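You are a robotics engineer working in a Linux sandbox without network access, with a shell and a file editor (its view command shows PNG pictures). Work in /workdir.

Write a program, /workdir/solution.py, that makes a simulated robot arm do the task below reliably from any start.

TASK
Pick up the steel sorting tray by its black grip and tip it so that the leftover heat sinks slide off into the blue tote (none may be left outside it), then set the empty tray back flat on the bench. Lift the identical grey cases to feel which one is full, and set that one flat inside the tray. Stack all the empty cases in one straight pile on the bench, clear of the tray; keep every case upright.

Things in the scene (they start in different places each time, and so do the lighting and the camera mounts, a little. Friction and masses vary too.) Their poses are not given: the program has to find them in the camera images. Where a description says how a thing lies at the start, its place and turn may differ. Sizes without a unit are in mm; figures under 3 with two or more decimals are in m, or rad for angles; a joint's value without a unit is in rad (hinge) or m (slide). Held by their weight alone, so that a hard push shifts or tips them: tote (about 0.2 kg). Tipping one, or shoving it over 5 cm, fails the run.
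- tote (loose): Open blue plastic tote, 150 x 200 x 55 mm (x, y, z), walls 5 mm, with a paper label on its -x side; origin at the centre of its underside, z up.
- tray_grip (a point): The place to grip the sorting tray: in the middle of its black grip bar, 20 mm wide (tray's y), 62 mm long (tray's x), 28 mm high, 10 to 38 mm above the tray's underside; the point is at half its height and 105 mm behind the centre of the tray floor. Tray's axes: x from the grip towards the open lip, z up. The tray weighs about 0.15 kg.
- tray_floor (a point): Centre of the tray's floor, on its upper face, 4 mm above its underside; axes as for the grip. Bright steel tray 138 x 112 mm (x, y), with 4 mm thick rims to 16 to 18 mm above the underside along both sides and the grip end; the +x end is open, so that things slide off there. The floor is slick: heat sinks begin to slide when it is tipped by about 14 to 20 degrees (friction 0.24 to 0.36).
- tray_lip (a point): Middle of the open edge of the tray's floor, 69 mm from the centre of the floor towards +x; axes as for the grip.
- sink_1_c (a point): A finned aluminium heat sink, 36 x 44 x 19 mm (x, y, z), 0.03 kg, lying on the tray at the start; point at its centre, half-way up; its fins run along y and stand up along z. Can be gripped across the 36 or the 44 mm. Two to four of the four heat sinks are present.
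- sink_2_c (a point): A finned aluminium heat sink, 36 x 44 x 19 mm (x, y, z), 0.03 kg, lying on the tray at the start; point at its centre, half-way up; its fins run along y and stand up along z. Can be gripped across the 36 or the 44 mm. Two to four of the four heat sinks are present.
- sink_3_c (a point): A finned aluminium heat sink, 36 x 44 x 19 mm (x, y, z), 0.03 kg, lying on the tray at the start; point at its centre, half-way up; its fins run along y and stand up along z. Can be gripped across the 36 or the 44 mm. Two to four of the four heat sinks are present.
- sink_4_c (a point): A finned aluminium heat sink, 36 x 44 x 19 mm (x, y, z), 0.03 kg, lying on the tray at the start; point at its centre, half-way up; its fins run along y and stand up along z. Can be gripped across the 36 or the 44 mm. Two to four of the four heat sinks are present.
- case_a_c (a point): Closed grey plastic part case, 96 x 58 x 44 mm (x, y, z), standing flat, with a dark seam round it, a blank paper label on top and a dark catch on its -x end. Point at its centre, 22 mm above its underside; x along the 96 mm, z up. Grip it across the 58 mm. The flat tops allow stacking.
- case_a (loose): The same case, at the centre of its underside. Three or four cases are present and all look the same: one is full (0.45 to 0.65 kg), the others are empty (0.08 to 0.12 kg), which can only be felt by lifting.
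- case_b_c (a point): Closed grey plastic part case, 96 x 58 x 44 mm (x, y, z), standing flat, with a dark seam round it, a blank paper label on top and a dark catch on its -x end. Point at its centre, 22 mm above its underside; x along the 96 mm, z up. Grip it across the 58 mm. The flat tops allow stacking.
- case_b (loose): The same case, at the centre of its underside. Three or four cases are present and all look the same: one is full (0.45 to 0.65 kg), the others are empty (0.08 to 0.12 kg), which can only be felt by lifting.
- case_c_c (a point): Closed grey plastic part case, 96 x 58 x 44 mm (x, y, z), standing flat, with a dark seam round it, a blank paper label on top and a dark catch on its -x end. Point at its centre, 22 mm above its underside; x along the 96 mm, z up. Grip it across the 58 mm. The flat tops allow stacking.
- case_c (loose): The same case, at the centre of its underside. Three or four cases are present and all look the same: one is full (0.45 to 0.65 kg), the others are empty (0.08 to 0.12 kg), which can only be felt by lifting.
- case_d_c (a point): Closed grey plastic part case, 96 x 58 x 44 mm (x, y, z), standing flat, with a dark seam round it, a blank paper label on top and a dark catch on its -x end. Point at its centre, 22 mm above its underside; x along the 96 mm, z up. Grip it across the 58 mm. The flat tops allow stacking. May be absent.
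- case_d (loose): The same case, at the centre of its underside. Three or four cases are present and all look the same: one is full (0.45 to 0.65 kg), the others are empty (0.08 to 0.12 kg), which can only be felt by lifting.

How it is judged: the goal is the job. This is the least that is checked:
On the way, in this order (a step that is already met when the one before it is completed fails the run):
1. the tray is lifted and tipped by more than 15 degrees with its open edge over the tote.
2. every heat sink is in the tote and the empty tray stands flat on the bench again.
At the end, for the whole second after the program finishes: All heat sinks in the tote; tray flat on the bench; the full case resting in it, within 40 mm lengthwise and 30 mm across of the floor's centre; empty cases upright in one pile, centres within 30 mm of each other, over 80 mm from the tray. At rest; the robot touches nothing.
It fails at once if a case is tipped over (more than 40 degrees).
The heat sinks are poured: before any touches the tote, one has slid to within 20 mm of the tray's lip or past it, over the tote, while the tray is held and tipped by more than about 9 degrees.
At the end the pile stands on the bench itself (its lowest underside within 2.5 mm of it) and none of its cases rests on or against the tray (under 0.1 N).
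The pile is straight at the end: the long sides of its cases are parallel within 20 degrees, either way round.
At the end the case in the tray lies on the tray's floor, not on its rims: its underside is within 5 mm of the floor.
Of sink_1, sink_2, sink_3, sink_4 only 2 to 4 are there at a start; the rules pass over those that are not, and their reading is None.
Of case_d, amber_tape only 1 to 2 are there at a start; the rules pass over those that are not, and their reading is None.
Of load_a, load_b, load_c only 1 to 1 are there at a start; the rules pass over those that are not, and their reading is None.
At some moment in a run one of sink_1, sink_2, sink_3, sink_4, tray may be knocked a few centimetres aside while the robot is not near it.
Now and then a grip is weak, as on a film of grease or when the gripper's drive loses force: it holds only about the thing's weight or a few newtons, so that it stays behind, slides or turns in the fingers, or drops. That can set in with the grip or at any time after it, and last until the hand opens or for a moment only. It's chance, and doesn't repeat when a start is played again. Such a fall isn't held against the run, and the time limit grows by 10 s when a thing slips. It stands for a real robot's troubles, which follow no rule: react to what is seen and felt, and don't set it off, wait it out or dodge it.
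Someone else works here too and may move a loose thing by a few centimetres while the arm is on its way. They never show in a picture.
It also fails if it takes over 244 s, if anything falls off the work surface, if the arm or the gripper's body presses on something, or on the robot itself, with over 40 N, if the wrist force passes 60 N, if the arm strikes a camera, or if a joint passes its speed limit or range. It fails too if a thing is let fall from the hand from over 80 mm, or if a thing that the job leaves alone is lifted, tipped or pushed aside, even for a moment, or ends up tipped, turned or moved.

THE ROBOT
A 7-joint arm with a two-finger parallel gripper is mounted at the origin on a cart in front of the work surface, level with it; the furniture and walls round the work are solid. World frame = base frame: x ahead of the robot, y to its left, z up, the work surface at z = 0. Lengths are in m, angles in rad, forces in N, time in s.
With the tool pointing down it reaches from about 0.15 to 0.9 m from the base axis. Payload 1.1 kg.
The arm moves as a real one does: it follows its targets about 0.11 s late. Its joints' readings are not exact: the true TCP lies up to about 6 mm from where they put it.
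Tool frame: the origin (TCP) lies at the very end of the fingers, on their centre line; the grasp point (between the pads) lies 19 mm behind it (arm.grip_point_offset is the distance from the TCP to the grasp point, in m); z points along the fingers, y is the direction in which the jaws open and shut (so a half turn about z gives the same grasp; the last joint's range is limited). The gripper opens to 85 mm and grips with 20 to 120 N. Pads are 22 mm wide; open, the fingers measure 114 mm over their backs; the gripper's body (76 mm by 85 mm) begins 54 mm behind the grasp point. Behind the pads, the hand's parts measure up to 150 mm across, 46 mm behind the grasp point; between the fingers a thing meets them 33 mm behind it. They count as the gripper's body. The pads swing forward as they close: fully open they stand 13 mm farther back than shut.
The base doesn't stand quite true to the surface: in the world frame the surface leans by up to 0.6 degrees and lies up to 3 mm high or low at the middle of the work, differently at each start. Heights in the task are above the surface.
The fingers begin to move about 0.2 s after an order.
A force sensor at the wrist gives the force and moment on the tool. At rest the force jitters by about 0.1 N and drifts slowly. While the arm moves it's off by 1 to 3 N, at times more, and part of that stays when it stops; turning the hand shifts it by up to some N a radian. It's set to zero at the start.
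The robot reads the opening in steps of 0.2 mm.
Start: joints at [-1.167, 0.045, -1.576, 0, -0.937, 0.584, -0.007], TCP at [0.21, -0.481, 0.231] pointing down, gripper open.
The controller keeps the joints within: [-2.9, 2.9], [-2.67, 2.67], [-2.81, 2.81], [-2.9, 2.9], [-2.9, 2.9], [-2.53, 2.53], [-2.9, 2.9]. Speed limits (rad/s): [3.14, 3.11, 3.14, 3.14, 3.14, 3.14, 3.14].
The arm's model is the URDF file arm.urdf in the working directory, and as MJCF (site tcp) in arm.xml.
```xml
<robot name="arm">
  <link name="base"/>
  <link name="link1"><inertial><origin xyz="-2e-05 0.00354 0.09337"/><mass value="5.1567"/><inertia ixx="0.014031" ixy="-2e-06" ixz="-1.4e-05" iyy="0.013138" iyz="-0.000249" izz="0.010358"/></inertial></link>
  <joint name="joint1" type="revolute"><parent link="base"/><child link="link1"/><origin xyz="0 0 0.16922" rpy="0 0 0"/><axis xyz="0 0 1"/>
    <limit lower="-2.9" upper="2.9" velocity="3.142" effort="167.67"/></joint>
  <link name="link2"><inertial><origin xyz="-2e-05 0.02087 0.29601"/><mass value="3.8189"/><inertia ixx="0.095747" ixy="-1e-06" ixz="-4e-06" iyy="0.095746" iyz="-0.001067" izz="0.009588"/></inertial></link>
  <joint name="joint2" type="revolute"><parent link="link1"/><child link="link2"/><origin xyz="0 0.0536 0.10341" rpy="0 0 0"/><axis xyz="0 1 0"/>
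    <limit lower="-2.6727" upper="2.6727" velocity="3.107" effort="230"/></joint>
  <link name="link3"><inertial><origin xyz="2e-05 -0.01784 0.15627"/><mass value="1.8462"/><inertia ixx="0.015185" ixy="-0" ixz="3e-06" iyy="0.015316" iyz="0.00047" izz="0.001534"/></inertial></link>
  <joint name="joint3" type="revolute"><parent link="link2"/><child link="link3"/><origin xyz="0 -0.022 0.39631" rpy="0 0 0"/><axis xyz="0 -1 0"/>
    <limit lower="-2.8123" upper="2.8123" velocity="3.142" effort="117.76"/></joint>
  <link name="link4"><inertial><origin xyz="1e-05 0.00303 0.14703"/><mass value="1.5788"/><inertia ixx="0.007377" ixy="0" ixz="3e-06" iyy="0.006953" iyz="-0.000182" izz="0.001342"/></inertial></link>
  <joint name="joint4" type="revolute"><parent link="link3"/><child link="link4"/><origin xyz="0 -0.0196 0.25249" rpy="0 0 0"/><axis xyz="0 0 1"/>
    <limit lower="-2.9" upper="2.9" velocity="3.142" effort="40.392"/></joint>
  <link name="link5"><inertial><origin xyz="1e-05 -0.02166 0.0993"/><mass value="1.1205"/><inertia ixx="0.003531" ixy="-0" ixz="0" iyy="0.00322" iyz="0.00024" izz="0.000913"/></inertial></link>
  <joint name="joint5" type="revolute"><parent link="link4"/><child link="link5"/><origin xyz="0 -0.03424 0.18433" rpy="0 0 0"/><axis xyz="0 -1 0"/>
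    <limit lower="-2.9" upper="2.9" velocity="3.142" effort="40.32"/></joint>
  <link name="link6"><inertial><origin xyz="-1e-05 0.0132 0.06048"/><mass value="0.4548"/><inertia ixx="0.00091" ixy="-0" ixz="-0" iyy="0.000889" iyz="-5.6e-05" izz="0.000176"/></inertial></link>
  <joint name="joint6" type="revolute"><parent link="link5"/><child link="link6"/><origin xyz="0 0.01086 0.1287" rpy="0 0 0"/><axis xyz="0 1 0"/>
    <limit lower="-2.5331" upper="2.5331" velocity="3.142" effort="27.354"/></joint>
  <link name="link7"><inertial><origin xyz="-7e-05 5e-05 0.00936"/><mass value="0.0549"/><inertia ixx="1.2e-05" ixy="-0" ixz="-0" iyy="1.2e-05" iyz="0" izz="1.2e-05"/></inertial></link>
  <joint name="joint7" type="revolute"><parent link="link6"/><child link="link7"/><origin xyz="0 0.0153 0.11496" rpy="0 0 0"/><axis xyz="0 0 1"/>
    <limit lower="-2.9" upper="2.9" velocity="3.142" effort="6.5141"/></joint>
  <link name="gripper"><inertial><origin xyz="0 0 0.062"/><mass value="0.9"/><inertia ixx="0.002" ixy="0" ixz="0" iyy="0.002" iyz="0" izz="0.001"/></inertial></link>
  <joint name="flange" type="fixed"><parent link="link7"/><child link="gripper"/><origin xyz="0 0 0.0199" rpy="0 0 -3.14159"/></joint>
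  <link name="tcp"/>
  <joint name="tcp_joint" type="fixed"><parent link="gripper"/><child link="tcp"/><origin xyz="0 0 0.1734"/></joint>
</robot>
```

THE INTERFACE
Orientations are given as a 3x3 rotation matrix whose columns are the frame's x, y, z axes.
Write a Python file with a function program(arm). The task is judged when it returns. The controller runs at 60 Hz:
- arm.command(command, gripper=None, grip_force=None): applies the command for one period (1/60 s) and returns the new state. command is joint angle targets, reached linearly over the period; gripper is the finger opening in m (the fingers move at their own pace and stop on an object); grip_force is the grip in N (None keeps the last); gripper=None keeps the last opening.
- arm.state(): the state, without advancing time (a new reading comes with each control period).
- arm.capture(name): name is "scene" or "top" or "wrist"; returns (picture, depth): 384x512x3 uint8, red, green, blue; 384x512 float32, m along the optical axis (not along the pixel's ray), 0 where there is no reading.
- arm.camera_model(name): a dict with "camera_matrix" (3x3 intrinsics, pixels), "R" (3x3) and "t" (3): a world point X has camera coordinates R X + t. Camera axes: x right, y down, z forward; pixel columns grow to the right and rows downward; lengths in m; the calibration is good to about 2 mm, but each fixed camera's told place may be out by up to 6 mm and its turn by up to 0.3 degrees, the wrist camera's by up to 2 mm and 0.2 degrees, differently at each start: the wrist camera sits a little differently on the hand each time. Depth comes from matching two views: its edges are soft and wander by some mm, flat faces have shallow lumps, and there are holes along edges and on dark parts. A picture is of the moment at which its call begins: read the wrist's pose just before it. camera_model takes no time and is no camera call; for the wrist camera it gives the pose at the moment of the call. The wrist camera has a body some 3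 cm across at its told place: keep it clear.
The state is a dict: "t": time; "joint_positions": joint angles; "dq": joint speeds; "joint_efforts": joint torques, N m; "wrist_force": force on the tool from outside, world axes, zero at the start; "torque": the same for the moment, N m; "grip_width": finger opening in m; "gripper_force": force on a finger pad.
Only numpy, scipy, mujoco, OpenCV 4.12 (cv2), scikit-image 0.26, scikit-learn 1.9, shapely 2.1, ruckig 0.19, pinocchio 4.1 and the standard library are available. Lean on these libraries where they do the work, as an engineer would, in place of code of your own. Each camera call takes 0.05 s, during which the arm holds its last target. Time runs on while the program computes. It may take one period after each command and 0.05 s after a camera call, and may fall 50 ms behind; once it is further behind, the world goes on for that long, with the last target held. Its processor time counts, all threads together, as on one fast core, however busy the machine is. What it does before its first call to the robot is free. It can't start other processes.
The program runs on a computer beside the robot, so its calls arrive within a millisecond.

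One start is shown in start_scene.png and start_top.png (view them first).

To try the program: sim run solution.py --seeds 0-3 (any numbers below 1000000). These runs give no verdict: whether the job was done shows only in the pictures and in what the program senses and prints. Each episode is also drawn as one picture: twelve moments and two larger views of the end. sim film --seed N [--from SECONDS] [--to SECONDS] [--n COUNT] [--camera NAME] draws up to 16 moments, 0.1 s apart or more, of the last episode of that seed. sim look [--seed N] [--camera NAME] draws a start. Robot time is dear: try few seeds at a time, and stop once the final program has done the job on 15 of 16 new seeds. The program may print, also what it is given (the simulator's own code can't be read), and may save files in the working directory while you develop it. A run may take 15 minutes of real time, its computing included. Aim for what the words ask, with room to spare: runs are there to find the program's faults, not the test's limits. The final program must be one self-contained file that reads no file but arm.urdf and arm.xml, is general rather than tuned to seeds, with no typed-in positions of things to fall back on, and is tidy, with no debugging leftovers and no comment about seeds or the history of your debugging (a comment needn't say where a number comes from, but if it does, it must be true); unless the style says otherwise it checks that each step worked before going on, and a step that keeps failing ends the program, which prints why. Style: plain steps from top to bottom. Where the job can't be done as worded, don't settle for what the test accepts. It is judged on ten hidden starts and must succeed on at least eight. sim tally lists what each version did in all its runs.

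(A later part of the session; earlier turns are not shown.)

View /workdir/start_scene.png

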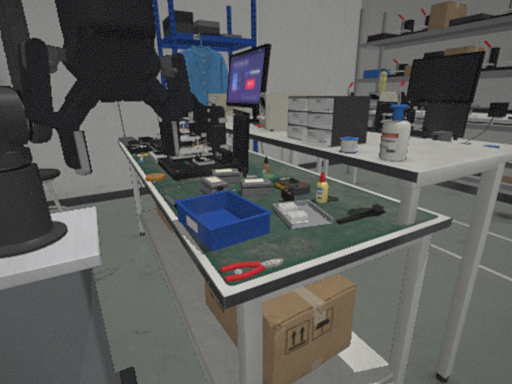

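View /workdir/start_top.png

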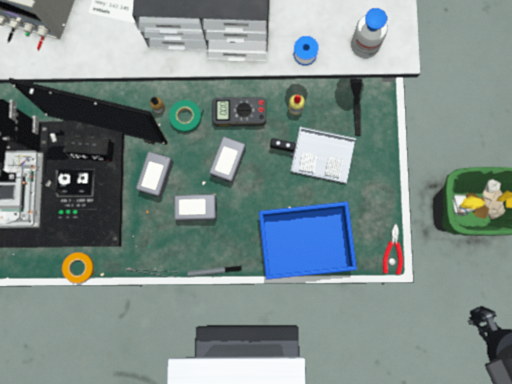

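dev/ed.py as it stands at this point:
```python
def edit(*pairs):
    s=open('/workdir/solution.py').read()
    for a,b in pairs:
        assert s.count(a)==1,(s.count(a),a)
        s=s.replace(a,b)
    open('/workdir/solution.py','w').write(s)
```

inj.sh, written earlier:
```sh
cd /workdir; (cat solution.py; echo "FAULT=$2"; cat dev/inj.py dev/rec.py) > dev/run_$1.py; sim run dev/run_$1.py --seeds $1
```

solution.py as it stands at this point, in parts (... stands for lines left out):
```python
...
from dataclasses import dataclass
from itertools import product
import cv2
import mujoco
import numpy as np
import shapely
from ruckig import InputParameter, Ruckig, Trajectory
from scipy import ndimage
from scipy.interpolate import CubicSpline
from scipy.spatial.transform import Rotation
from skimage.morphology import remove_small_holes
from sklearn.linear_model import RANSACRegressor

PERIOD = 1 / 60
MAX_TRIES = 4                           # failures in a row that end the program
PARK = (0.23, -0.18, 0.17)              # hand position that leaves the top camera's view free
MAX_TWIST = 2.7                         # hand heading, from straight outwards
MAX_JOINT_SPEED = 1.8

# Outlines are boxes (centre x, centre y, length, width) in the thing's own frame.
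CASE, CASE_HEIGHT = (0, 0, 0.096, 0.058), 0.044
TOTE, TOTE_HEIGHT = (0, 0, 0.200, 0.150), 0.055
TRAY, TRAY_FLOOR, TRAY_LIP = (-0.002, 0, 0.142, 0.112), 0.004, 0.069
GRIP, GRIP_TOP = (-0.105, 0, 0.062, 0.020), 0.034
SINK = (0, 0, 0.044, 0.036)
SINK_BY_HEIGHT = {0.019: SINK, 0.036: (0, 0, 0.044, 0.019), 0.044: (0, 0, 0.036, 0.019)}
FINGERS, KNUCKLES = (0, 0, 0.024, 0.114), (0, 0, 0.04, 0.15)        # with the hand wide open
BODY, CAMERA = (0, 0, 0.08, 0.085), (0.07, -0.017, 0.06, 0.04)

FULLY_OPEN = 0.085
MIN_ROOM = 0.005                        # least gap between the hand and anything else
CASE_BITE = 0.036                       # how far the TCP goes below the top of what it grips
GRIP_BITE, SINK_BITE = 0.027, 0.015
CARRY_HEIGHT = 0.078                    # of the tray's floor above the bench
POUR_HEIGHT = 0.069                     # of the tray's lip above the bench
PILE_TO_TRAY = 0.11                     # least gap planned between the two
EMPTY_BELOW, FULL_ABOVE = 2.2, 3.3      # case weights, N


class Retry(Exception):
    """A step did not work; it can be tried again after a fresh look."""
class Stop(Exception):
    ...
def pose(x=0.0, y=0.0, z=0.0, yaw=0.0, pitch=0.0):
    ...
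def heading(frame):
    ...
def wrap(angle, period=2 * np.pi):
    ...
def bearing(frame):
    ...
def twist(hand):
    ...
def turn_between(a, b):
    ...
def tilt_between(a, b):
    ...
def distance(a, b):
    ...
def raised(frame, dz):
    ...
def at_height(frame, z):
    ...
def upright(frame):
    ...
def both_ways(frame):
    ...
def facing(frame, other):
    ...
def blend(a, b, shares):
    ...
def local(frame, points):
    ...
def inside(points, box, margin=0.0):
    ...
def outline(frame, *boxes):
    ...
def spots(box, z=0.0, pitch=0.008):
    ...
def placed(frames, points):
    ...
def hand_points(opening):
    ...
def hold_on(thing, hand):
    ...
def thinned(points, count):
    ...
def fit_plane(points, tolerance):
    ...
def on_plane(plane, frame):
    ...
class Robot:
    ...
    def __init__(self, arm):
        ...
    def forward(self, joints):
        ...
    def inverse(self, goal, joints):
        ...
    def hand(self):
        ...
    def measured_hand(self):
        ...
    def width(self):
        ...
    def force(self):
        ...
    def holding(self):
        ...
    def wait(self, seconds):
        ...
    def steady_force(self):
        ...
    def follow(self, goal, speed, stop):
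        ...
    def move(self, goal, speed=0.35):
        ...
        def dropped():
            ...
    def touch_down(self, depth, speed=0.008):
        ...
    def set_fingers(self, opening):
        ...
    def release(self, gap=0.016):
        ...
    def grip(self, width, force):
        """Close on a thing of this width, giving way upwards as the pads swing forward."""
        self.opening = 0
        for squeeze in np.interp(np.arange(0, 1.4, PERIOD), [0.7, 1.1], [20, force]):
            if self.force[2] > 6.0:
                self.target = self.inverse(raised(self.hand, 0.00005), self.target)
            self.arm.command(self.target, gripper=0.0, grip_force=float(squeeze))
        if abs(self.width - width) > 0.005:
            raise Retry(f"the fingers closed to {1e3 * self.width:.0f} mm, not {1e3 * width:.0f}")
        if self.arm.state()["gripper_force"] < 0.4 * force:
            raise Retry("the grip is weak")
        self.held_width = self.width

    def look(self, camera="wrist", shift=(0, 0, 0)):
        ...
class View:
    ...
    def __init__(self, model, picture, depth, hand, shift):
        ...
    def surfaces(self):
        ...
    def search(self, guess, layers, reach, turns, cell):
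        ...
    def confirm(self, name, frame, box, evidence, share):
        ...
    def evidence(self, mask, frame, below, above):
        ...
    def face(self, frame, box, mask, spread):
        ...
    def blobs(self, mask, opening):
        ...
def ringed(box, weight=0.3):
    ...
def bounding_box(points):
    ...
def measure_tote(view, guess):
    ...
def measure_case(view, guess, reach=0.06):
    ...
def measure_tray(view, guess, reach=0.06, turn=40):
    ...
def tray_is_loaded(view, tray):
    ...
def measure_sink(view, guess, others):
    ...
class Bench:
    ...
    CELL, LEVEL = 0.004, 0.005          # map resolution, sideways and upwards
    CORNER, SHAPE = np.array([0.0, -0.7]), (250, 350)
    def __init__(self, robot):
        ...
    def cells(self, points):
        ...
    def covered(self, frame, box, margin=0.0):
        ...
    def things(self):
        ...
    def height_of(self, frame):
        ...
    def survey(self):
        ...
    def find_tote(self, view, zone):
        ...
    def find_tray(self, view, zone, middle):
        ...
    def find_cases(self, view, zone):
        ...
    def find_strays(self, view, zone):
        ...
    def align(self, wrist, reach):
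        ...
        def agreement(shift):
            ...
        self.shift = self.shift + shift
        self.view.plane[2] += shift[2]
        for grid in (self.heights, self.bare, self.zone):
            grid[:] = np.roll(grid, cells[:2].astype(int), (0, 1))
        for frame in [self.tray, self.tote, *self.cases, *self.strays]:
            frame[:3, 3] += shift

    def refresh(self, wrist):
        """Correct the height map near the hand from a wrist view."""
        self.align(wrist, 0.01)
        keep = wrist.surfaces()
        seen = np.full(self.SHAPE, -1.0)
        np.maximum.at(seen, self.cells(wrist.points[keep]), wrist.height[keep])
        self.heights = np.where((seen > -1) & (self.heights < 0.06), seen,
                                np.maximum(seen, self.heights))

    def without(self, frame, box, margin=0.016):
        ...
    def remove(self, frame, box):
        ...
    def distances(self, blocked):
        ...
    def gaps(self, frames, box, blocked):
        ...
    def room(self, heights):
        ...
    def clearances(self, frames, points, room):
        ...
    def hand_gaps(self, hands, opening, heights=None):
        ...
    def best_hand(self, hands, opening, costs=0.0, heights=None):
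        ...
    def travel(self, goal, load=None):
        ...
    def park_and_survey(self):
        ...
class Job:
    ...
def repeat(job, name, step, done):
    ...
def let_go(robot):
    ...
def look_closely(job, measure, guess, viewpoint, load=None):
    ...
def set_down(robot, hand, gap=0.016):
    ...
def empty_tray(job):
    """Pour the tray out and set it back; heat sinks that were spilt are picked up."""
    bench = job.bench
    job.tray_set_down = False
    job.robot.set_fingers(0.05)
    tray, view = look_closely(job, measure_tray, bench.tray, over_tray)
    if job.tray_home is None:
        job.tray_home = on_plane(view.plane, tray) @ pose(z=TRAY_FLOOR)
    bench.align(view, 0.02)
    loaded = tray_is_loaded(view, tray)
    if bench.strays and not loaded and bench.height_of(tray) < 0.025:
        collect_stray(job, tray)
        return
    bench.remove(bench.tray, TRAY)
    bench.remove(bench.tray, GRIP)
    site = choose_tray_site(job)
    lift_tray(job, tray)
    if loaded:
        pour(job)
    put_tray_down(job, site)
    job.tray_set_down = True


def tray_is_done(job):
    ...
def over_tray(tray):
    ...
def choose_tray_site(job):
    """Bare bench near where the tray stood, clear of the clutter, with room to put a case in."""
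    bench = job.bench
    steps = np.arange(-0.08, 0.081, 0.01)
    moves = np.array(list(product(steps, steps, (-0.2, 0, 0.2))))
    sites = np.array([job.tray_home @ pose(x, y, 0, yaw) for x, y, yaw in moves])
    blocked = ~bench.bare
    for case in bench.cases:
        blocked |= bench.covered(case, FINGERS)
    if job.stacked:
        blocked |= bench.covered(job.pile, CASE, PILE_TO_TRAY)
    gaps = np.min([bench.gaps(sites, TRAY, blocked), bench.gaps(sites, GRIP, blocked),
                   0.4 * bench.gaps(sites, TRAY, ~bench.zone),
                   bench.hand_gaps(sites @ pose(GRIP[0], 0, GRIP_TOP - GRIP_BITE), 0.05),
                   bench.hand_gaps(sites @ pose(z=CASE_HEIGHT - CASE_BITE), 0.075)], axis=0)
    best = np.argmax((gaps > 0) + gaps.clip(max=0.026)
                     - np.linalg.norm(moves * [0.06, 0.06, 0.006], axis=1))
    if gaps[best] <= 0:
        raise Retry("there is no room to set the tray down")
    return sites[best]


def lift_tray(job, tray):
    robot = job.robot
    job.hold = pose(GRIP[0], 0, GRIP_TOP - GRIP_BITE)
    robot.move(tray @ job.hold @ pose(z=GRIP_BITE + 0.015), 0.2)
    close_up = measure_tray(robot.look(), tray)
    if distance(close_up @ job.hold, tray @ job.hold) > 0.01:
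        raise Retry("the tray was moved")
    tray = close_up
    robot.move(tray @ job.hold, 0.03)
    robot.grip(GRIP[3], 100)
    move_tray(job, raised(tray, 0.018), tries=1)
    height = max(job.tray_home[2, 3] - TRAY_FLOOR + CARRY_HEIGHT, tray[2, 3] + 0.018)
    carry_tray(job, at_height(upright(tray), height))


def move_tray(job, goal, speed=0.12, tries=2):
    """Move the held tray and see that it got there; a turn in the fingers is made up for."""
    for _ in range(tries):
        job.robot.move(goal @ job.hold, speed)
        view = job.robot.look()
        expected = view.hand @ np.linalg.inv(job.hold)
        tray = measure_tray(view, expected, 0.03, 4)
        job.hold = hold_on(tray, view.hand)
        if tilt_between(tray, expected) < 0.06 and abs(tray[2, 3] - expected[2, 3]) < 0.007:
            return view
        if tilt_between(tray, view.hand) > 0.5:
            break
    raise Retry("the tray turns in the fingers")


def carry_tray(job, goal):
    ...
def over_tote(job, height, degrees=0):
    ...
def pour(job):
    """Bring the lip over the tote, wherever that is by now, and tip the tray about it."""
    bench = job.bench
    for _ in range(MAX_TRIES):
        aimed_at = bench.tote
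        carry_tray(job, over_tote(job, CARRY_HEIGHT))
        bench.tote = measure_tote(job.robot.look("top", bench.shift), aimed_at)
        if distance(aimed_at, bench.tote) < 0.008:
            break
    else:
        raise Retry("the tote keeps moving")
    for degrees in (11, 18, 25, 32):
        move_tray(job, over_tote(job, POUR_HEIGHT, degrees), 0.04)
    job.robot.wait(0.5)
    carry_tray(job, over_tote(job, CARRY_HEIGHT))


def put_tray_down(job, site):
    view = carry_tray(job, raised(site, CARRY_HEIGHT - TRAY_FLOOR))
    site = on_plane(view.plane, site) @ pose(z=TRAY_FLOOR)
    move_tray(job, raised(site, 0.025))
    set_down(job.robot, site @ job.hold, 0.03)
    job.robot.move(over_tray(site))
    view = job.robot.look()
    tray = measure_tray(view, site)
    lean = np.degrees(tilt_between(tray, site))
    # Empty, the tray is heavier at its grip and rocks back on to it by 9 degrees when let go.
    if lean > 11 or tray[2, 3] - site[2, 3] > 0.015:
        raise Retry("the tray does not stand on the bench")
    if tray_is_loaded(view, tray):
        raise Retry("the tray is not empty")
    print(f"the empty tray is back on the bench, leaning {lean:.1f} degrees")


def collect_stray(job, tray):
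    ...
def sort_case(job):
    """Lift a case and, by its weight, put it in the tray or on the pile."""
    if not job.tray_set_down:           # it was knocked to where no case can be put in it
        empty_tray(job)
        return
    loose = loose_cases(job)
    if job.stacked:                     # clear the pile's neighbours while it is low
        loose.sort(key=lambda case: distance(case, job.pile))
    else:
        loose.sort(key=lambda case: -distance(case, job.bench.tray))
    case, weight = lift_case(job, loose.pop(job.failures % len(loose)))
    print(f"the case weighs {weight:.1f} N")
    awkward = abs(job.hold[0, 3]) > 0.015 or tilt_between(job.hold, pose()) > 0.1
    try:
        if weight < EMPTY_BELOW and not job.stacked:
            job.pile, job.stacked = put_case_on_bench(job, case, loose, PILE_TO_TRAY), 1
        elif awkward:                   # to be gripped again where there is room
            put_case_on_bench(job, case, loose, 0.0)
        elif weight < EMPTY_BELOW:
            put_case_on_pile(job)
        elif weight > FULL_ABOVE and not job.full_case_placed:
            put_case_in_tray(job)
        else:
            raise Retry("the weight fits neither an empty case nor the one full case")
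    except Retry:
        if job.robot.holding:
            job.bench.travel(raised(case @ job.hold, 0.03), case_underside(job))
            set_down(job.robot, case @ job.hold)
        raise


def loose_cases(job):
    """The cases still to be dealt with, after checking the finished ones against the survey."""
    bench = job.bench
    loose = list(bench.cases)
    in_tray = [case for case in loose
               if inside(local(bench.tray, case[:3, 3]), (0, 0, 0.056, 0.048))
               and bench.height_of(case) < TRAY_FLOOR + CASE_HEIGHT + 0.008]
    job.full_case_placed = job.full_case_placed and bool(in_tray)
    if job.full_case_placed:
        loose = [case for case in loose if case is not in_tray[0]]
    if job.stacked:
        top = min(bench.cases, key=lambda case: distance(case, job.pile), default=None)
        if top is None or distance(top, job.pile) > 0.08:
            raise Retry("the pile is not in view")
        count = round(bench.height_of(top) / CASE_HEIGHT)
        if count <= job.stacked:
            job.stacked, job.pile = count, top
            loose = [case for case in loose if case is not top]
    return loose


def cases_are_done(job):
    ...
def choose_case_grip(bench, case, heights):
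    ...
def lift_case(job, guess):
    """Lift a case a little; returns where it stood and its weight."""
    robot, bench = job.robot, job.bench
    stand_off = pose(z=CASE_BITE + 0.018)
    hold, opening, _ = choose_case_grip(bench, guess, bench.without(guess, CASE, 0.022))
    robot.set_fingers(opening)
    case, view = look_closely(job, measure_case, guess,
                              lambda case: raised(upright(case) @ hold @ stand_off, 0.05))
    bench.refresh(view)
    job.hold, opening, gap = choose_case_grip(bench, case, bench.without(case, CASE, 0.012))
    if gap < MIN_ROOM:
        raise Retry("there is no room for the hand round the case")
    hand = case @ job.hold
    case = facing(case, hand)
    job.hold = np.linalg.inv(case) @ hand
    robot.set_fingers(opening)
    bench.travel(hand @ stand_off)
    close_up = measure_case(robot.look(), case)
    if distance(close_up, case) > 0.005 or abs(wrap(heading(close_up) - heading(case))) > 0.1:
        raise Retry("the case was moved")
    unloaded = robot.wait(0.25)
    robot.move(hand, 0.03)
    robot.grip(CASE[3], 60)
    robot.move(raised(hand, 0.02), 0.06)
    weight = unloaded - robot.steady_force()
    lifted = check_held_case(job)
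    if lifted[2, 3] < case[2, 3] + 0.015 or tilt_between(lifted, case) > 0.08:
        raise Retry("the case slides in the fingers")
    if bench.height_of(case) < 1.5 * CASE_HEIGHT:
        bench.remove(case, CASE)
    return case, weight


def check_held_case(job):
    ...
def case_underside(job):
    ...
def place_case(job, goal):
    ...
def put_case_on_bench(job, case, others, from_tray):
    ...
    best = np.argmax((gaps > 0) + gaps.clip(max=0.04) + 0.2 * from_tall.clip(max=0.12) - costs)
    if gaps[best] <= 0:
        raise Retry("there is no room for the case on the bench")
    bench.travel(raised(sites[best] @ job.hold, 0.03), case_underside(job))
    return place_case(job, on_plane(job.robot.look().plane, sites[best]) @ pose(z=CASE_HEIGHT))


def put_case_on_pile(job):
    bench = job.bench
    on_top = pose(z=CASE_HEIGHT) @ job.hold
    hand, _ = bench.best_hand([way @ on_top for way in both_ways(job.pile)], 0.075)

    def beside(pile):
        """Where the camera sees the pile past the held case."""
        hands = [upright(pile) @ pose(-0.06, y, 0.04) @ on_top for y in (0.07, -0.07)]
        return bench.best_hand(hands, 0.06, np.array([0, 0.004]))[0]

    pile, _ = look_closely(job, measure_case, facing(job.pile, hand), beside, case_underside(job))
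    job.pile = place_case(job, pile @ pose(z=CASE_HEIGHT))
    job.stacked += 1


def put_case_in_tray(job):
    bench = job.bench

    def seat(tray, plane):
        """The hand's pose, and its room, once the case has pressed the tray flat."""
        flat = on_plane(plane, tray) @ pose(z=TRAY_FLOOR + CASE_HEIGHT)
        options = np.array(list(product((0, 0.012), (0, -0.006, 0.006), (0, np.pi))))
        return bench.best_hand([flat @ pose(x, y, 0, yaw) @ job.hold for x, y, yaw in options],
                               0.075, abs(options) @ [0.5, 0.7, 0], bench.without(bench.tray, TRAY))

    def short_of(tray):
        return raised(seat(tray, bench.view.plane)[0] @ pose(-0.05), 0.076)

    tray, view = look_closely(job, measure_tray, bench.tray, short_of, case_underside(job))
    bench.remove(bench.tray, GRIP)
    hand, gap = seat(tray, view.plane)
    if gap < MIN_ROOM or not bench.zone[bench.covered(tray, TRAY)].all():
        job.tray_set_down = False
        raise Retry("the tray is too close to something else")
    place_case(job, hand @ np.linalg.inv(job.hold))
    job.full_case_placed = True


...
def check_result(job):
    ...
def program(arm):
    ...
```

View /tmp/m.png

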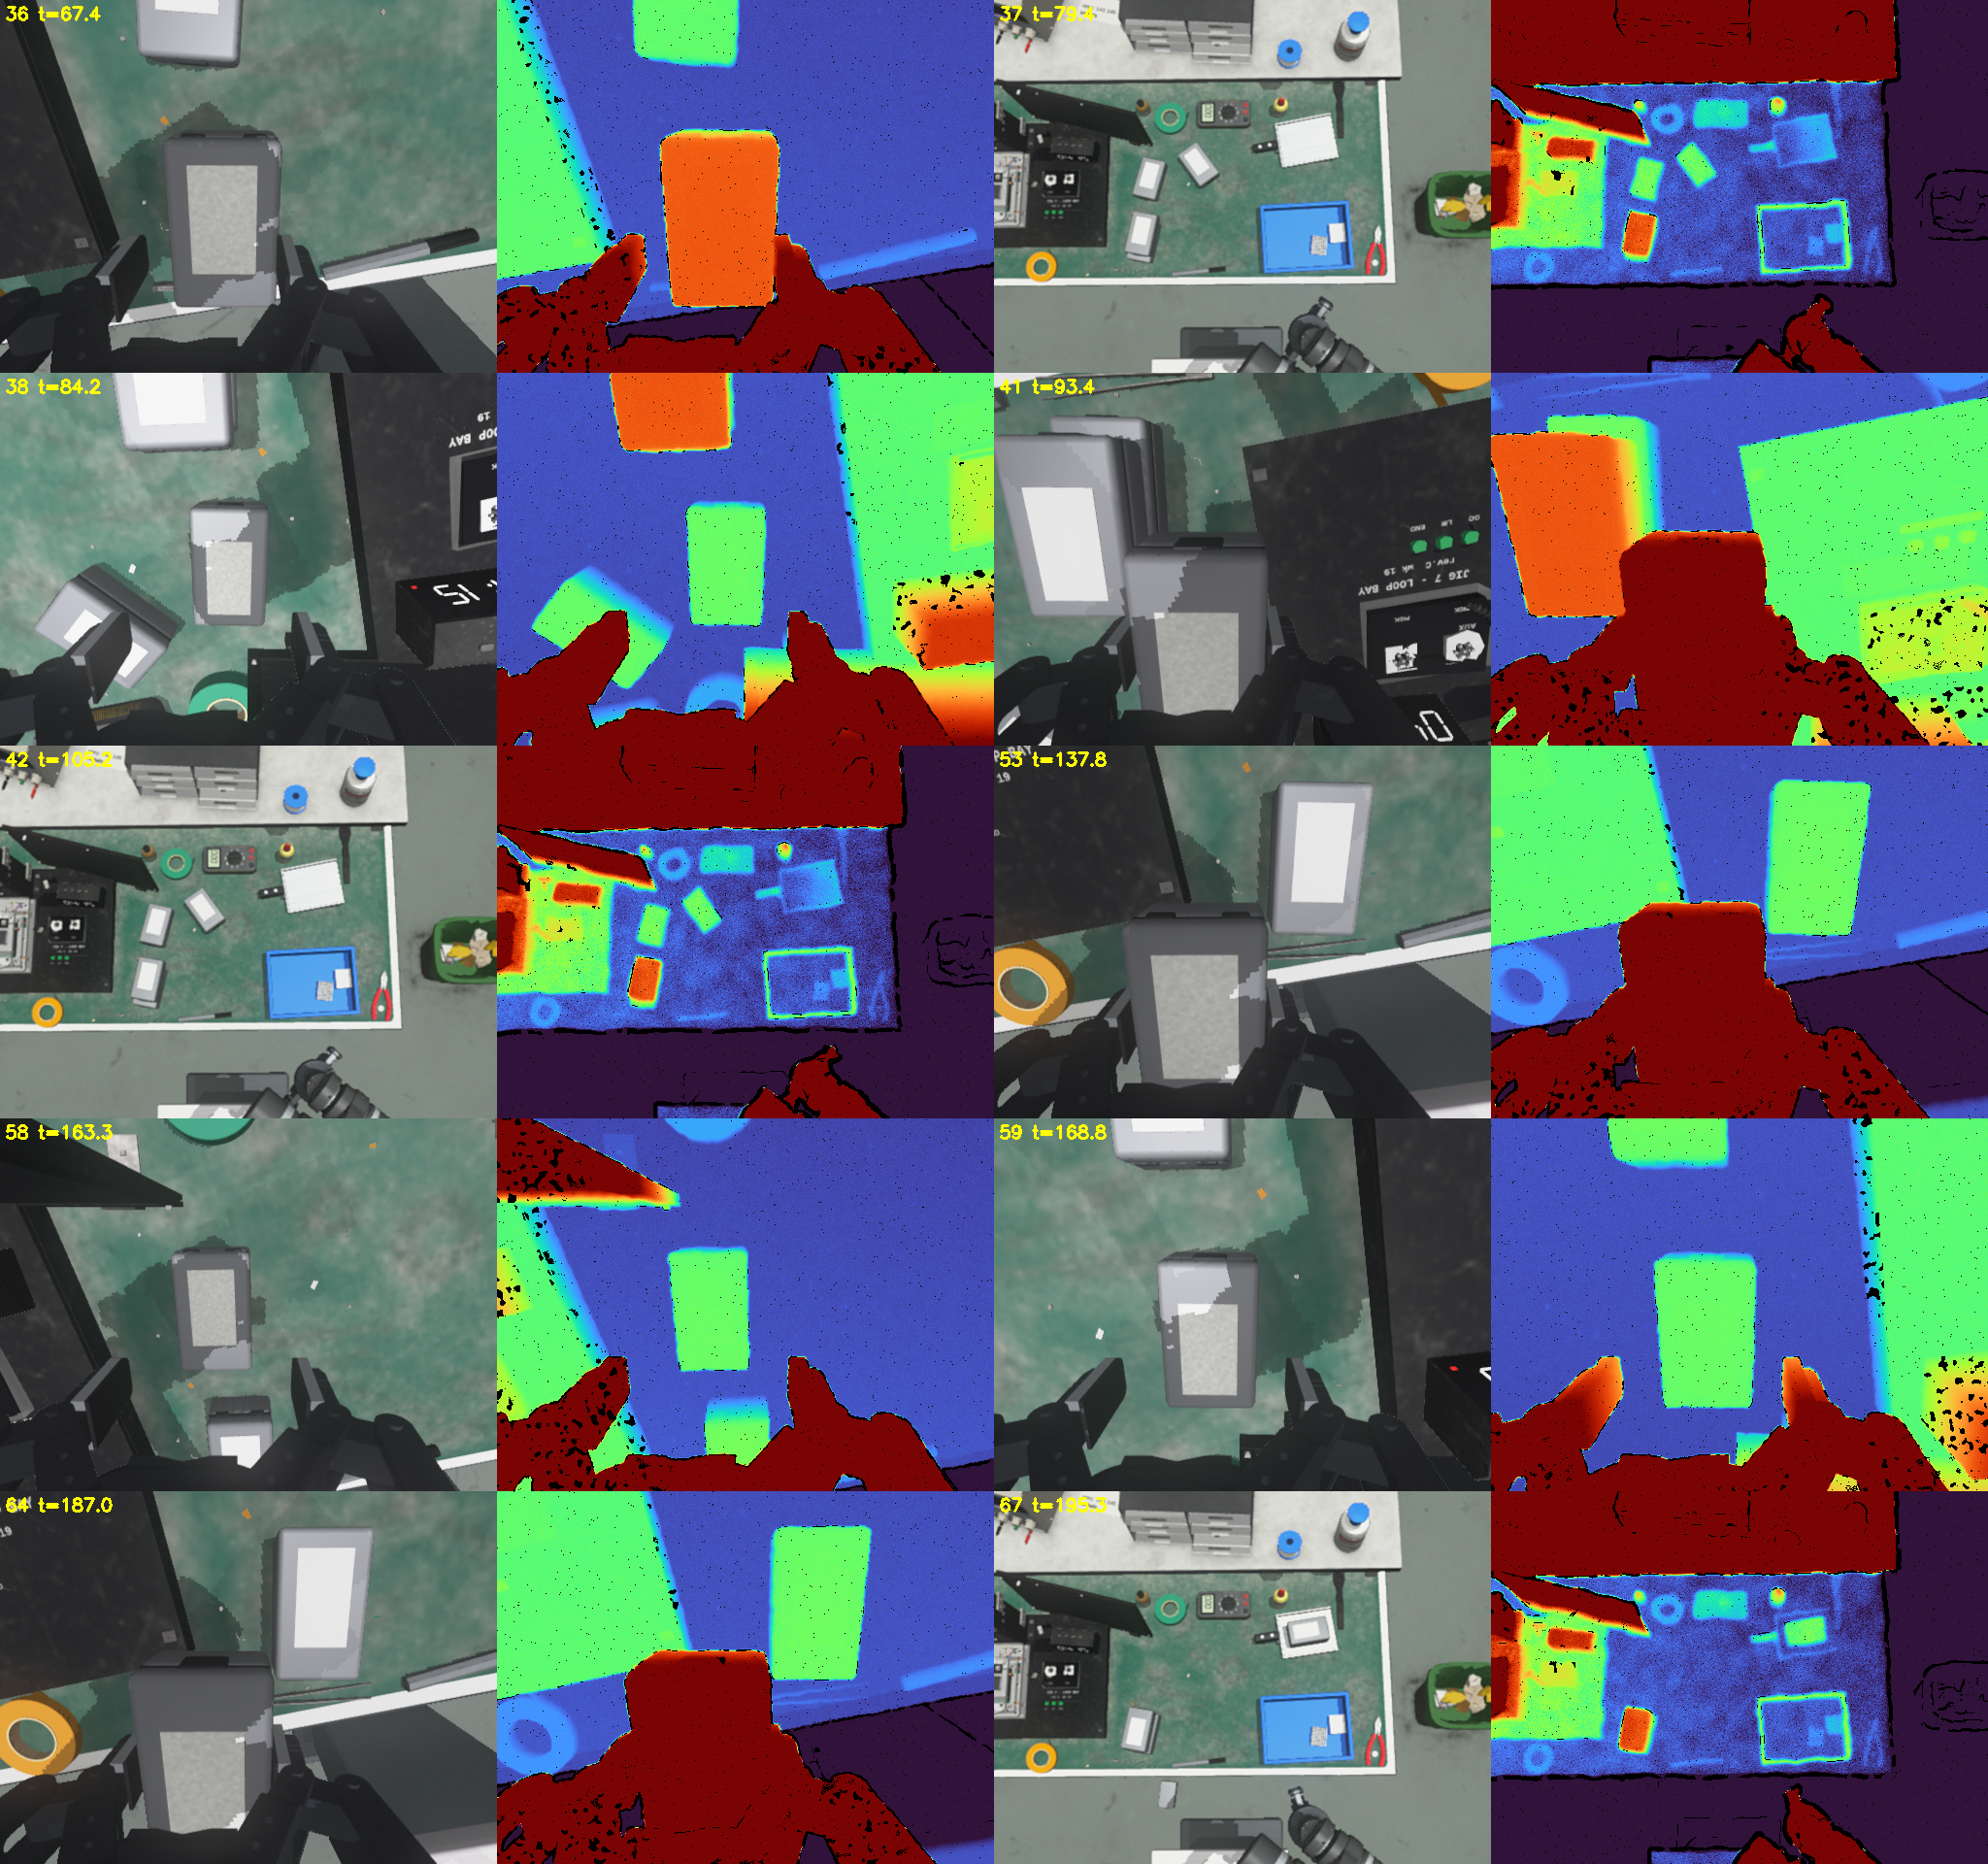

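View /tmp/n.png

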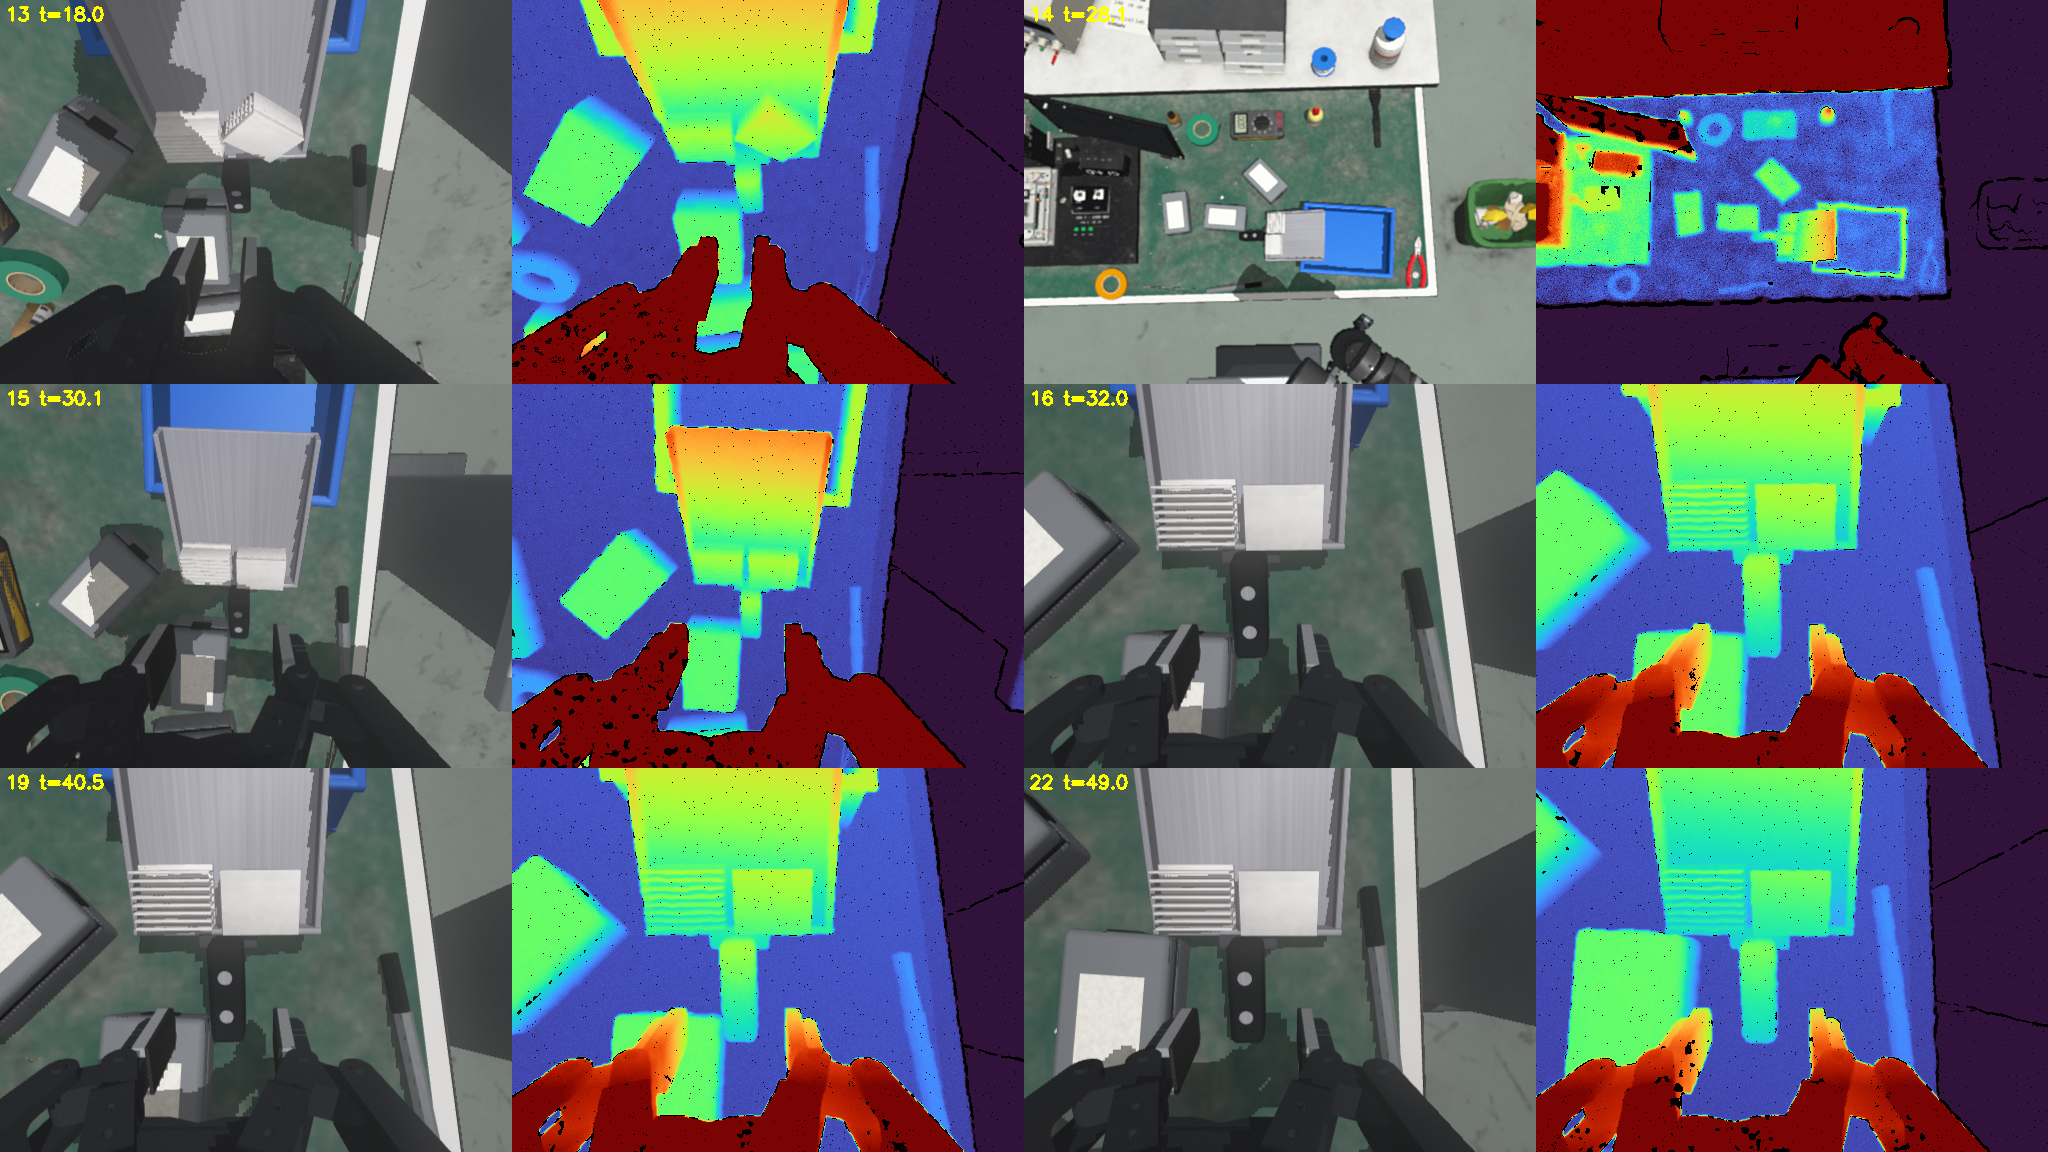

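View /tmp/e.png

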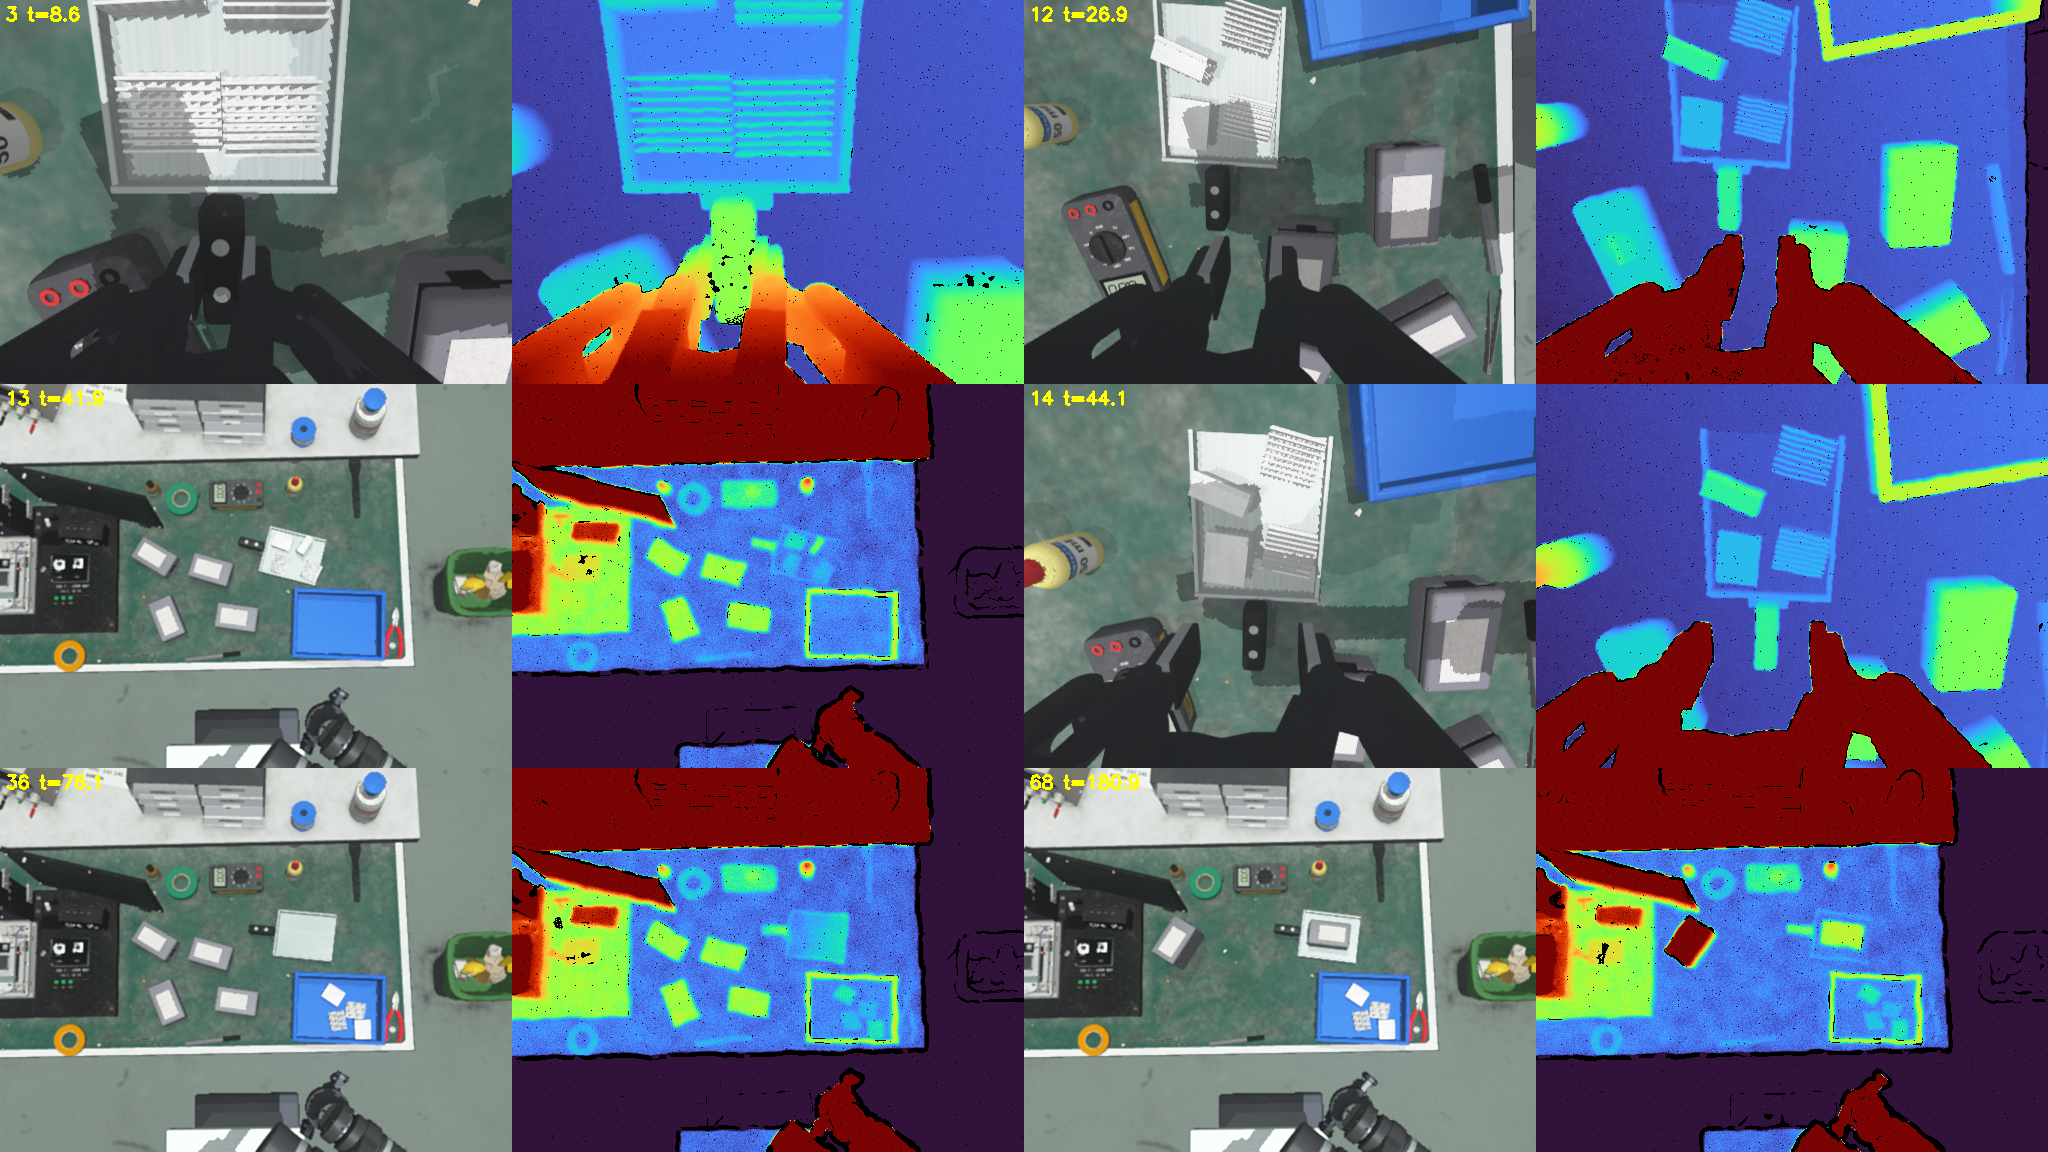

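```bash
cd /workdir/dev; python3 - <<'E'
from ed import edit
def between(a,b,new):
    s=open('../solution.py').read();i=s.index(a);j=s.index(b,i)
    open('../solution.py','w').write(s[:i]+new+s[j:])
between("def put_case_on_pile","def put_case_in_tray",'''def put_case_on_pile(job):
    bench = job.bench

    # Look from beside the pile, where the camera sees past the held case, and over open bench.
    ways = both_ways(upright(job.pile))
    options = list(product(ways, [pose(-0.06, y, 0.04) for y in (0.07, -0.085)]))
    on_top = pose(z=CASE_HEIGHT) @ job.hold
    hands = [way @ aside @ on_top for way, aside in options]
    gaps = np.minimum(bench.hand_gaps(hands, 0.075),
                      bench.hand_gaps([way @ on_top for way, _ in options], 0.075))
    turns = np.abs([turn_between(job.robot.hand, hand) for hand in hands])
    way, aside = options[np.argmax((gaps > MIN_ROOM) + gaps.clip(max=0.016) - 0.002 * turns
                                   + 0.5 * bench.gaps(hands, CASE, ~bench.zone).clip(max=0.06))]
    pile, _ = look_closely(job, measure_case, way, lambda pile: upright(pile) @ aside @ on_top,
                           case_underside(job))
    job.pile = place_case(job, pile @ pose(z=CASE_HEIGHT))
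    job.stacked += 1


'''.replace("job.bench\n\n","job.bench\n"))
between("def lift_tray","    robot.grip(GRIP",'''def lift_tray(job, tray):
    """Grip the middle of the bar, or as near to it as there is room, and lift the tray level."""
    robot, bench = job.robot, job.bench
    options = np.array(list(product((0, 0.014, -0.012), (0, 0.006), (0, 0.25, -0.25))))
    hands = [tray @ pose(GRIP[0] + x, 0, GRIP_TOP + up, pitch=lean) @ pose(z=-GRIP_BITE)
             for x, up, lean in options]
    hand, _ = bench.best_hand(hands, GRIP_OPENING, abs(options) @ [0.7, 1.5, 0.04])
    job.hold = np.linalg.inv(tray) @ hand
    robot.move(hand @ pose(z=0.05), 0.2)
    close_up = measure_tray(robot.look(), tray)
    if distance(close_up @ job.hold, hand) > 0.01:
        raise Retry("the tray was moved")
    tray = close_up
    robot.move(tray @ job.hold, 0.03)
''')
edit(("GRIP_BITE, SINK_BITE = 0.027, 0.015\n","GRIP_BITE, SINK_BITE = 0.027, 0.015\nGRIP_OPENING = 0.046                    # of the fingers round the tray's grip\n"),
("job.robot.set_fingers(0.05)","job.robot.set_fingers(GRIP_OPENING)"),("GRIP_TOP - GRIP_BITE), 0.05)","GRIP_TOP - GRIP_BITE), GRIP_OPENING)"),
("site @ job.hold, 0.03)","site @ job.hold, GRIP_OPENING - GRIP[3])"),
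("    bench.align(view, 0.02)\n","    bench.refresh(view, 0.02)\n"),
("def refresh(self, wrist):","def refresh(self, wrist, reach=0.01):"),("self.align(wrist, 0.01)","self.align(wrist, reach)"),
("""    bench.remove(bench.tray, TRAY)
    bench.remove(bench.tray, GRIP)
    site = choose_tray_site(job)
""","""    for frame, box in product((tray, bench.tray), (TRAY, GRIP)):
        bench.remove(frame, box)
"""),
("    put_tray_down(job, site)\n","    put_tray_down(job, choose_tray_site(job))\n"),
("""        bench.tote = measure_tote(job.robot.look("top", bench.shift), aimed_at)
""","""        view = job.robot.look("top", bench.shift)
        bench.tote = measure_tote(view, aimed_at)
"""),
("""    for degrees in (11""","""    spilt = ndimage.binary_opening(view.bright & (abs(view.height - 0.025) < 0.02), iterations=3)
    bench.bare[bench.cells(view.points[spilt | view.blue])] = False
    for degrees in (11"""),
("if tilt_between(tray, view.hand) > 0.5:","if tilt_between(tray, view.hand) > 0.5 or job.hold[2, 3] > GRIP_TOP - 0.01:"),
("""        if count <= job.stacked:
            job.stacked, job.pile = count, top
            loose = [case for case in loose if case is not top]
""","""        if count > job.stacked:         # one that fell on the pile, or sits badly, goes first
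            return [top]
        job.stacked, job.pile = count, top
        loose = [case for case in loose if case is not top]
"""),
("""    if bench.height_of(case) < 1.5 * CASE_HEIGHT:
        bench.remove(case, CASE)
""","""    bench.remove(case, CASE)
    if bench.height_of(case) > CASE_HEIGHT + 0.008:
        beneath = bench.covered(case, CASE, 0.008)
        bench.heights[beneath], bench.bare[beneath] = bench.height_of(case) - CASE_HEIGHT, False
"""),
("""    if distance(close_up, case) > 0.005 or""","""    if distance(close_up, case) > 0.008 or"""),
("""    unloaded = robot.wait(0.25)
    robot.move(hand, 0.03)
    robot.grip(CASE""","""    case, hand = close_up, close_up @ job.hold
    unloaded = robot.wait(0.25)
    robot.move(hand @ pose(z=CASE_BITE), 0.1)
    robot.move(hand, 0.03)
    robot.grip(CASE"""),
("loose.pop(job.failures % len(loose))","loose.pop(job.failures // 2 % len(loose))"),
("< 0.4 * force","< 0.6 * force"),
("MAX_TRIES = 4 ","MAX_TRIES = 5 "),
)
E
cat > spill.py <<'E'

_pour, _n = pour, [0]
def pour(job):
    _n[0] += 1
    if _n[0] > 1: return _pour(job)
    for d, x in ((12, .07), (22, .06), (26, .03), (26, -.01)):
        move_tray(job, job.tray_home @ pose(x, 0, .022, pitch=np.radians(d)) @ pose(-TRAY_LIP), .05)
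    carry_tray(job, job.tray_home @ pose(-.06, 0, .075))
    v = job.robot.look('top', job.bench.shift)
    job.bench.bare[job.bench.cells(v.points[v.bright & (abs(v.height - .025) < .02)])] = False
    job.bench.bare[job.bench.covered(job.tray_home, (0.07, 0, .11, .11))] = False
E
sh inj.sh 15 "('put_case_on_pile',1,3.6,0.066)"; cd ..; cat solution.py dev/spill.py dev/rec.py > dev/run_s.py; sim run dev/run_s.py --seeds 0
```

```text
seed 15: ran (159.04 s, 6.44 s of it while the program computed)
  peaks (forces smoothed over 0.04 s; joint_speed as a share of its limit): {'wrist_N': 19.16, 'joint_speed': 0.44}; upsets: ['tray knocked at 35.1 s']
  printed:
    [34.2 #23] the empty tray is back on the bench, leaning 9.1 degrees
    [44.2 #26] sorting the cases: the grip is weak
    [57.5 #30] the case weighs 1.2 N
    [76.3 #37] the case weighs 1.0 N
    [79.9 #39] INJECT
    [89.8 #39] sorting the cases: nothing was felt underneath when setting down
    [104.8 #43] the case weighs 1.0 N
    [124.2 #50] the case weighs 1.0 N
    [144.7 #57] the case weighs 5.8 N
    [157.2 #61] done: 3 empty cases are stacked 288 mm from the tray
    [157.7 #-1] dev/log_74134.pkl
seed 15 drawn, picture: /workdir/pics/film_20_15.png
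1 run
seed 0: ran (197.04 s, 7.96 s of it while the program computed)
  peaks (forces smoothed over 0.04 s; joint_speed as a share of its limit): {'wrist_N': 21.17, 'joint_speed': 0.51}; upsets: ['sink_1 knocked at 44.2 s']
  printed:
    [25.3 #15] the empty tray is back on the bench, leaning 9.1 degrees
    [44.4 #18] picked up a spilt heat sink
    [78.5 #41] the empty tray is back on the bench, leaning 9.1 degrees
    [97.9 #44] picked up a spilt heat sink
    [115.2 #47] picked up a spilt heat sink
    [133.5 #55] the empty tray is back on the bench, leaning 9.1 degrees
    [144.7 #59] the case weighs 5.2 N
    [165.8 #66] the case weighs 1.0 N
    [183.9 #73] the case weighs 1.1 N
    [195.1 #77] done: 2 empty cases are stacked 177 mm from the tray
    [195.7 #-1] dev/log_76068.pkl
seed 0 drawn, picture: /workdir/pics/film_21_0.png
1 run
```

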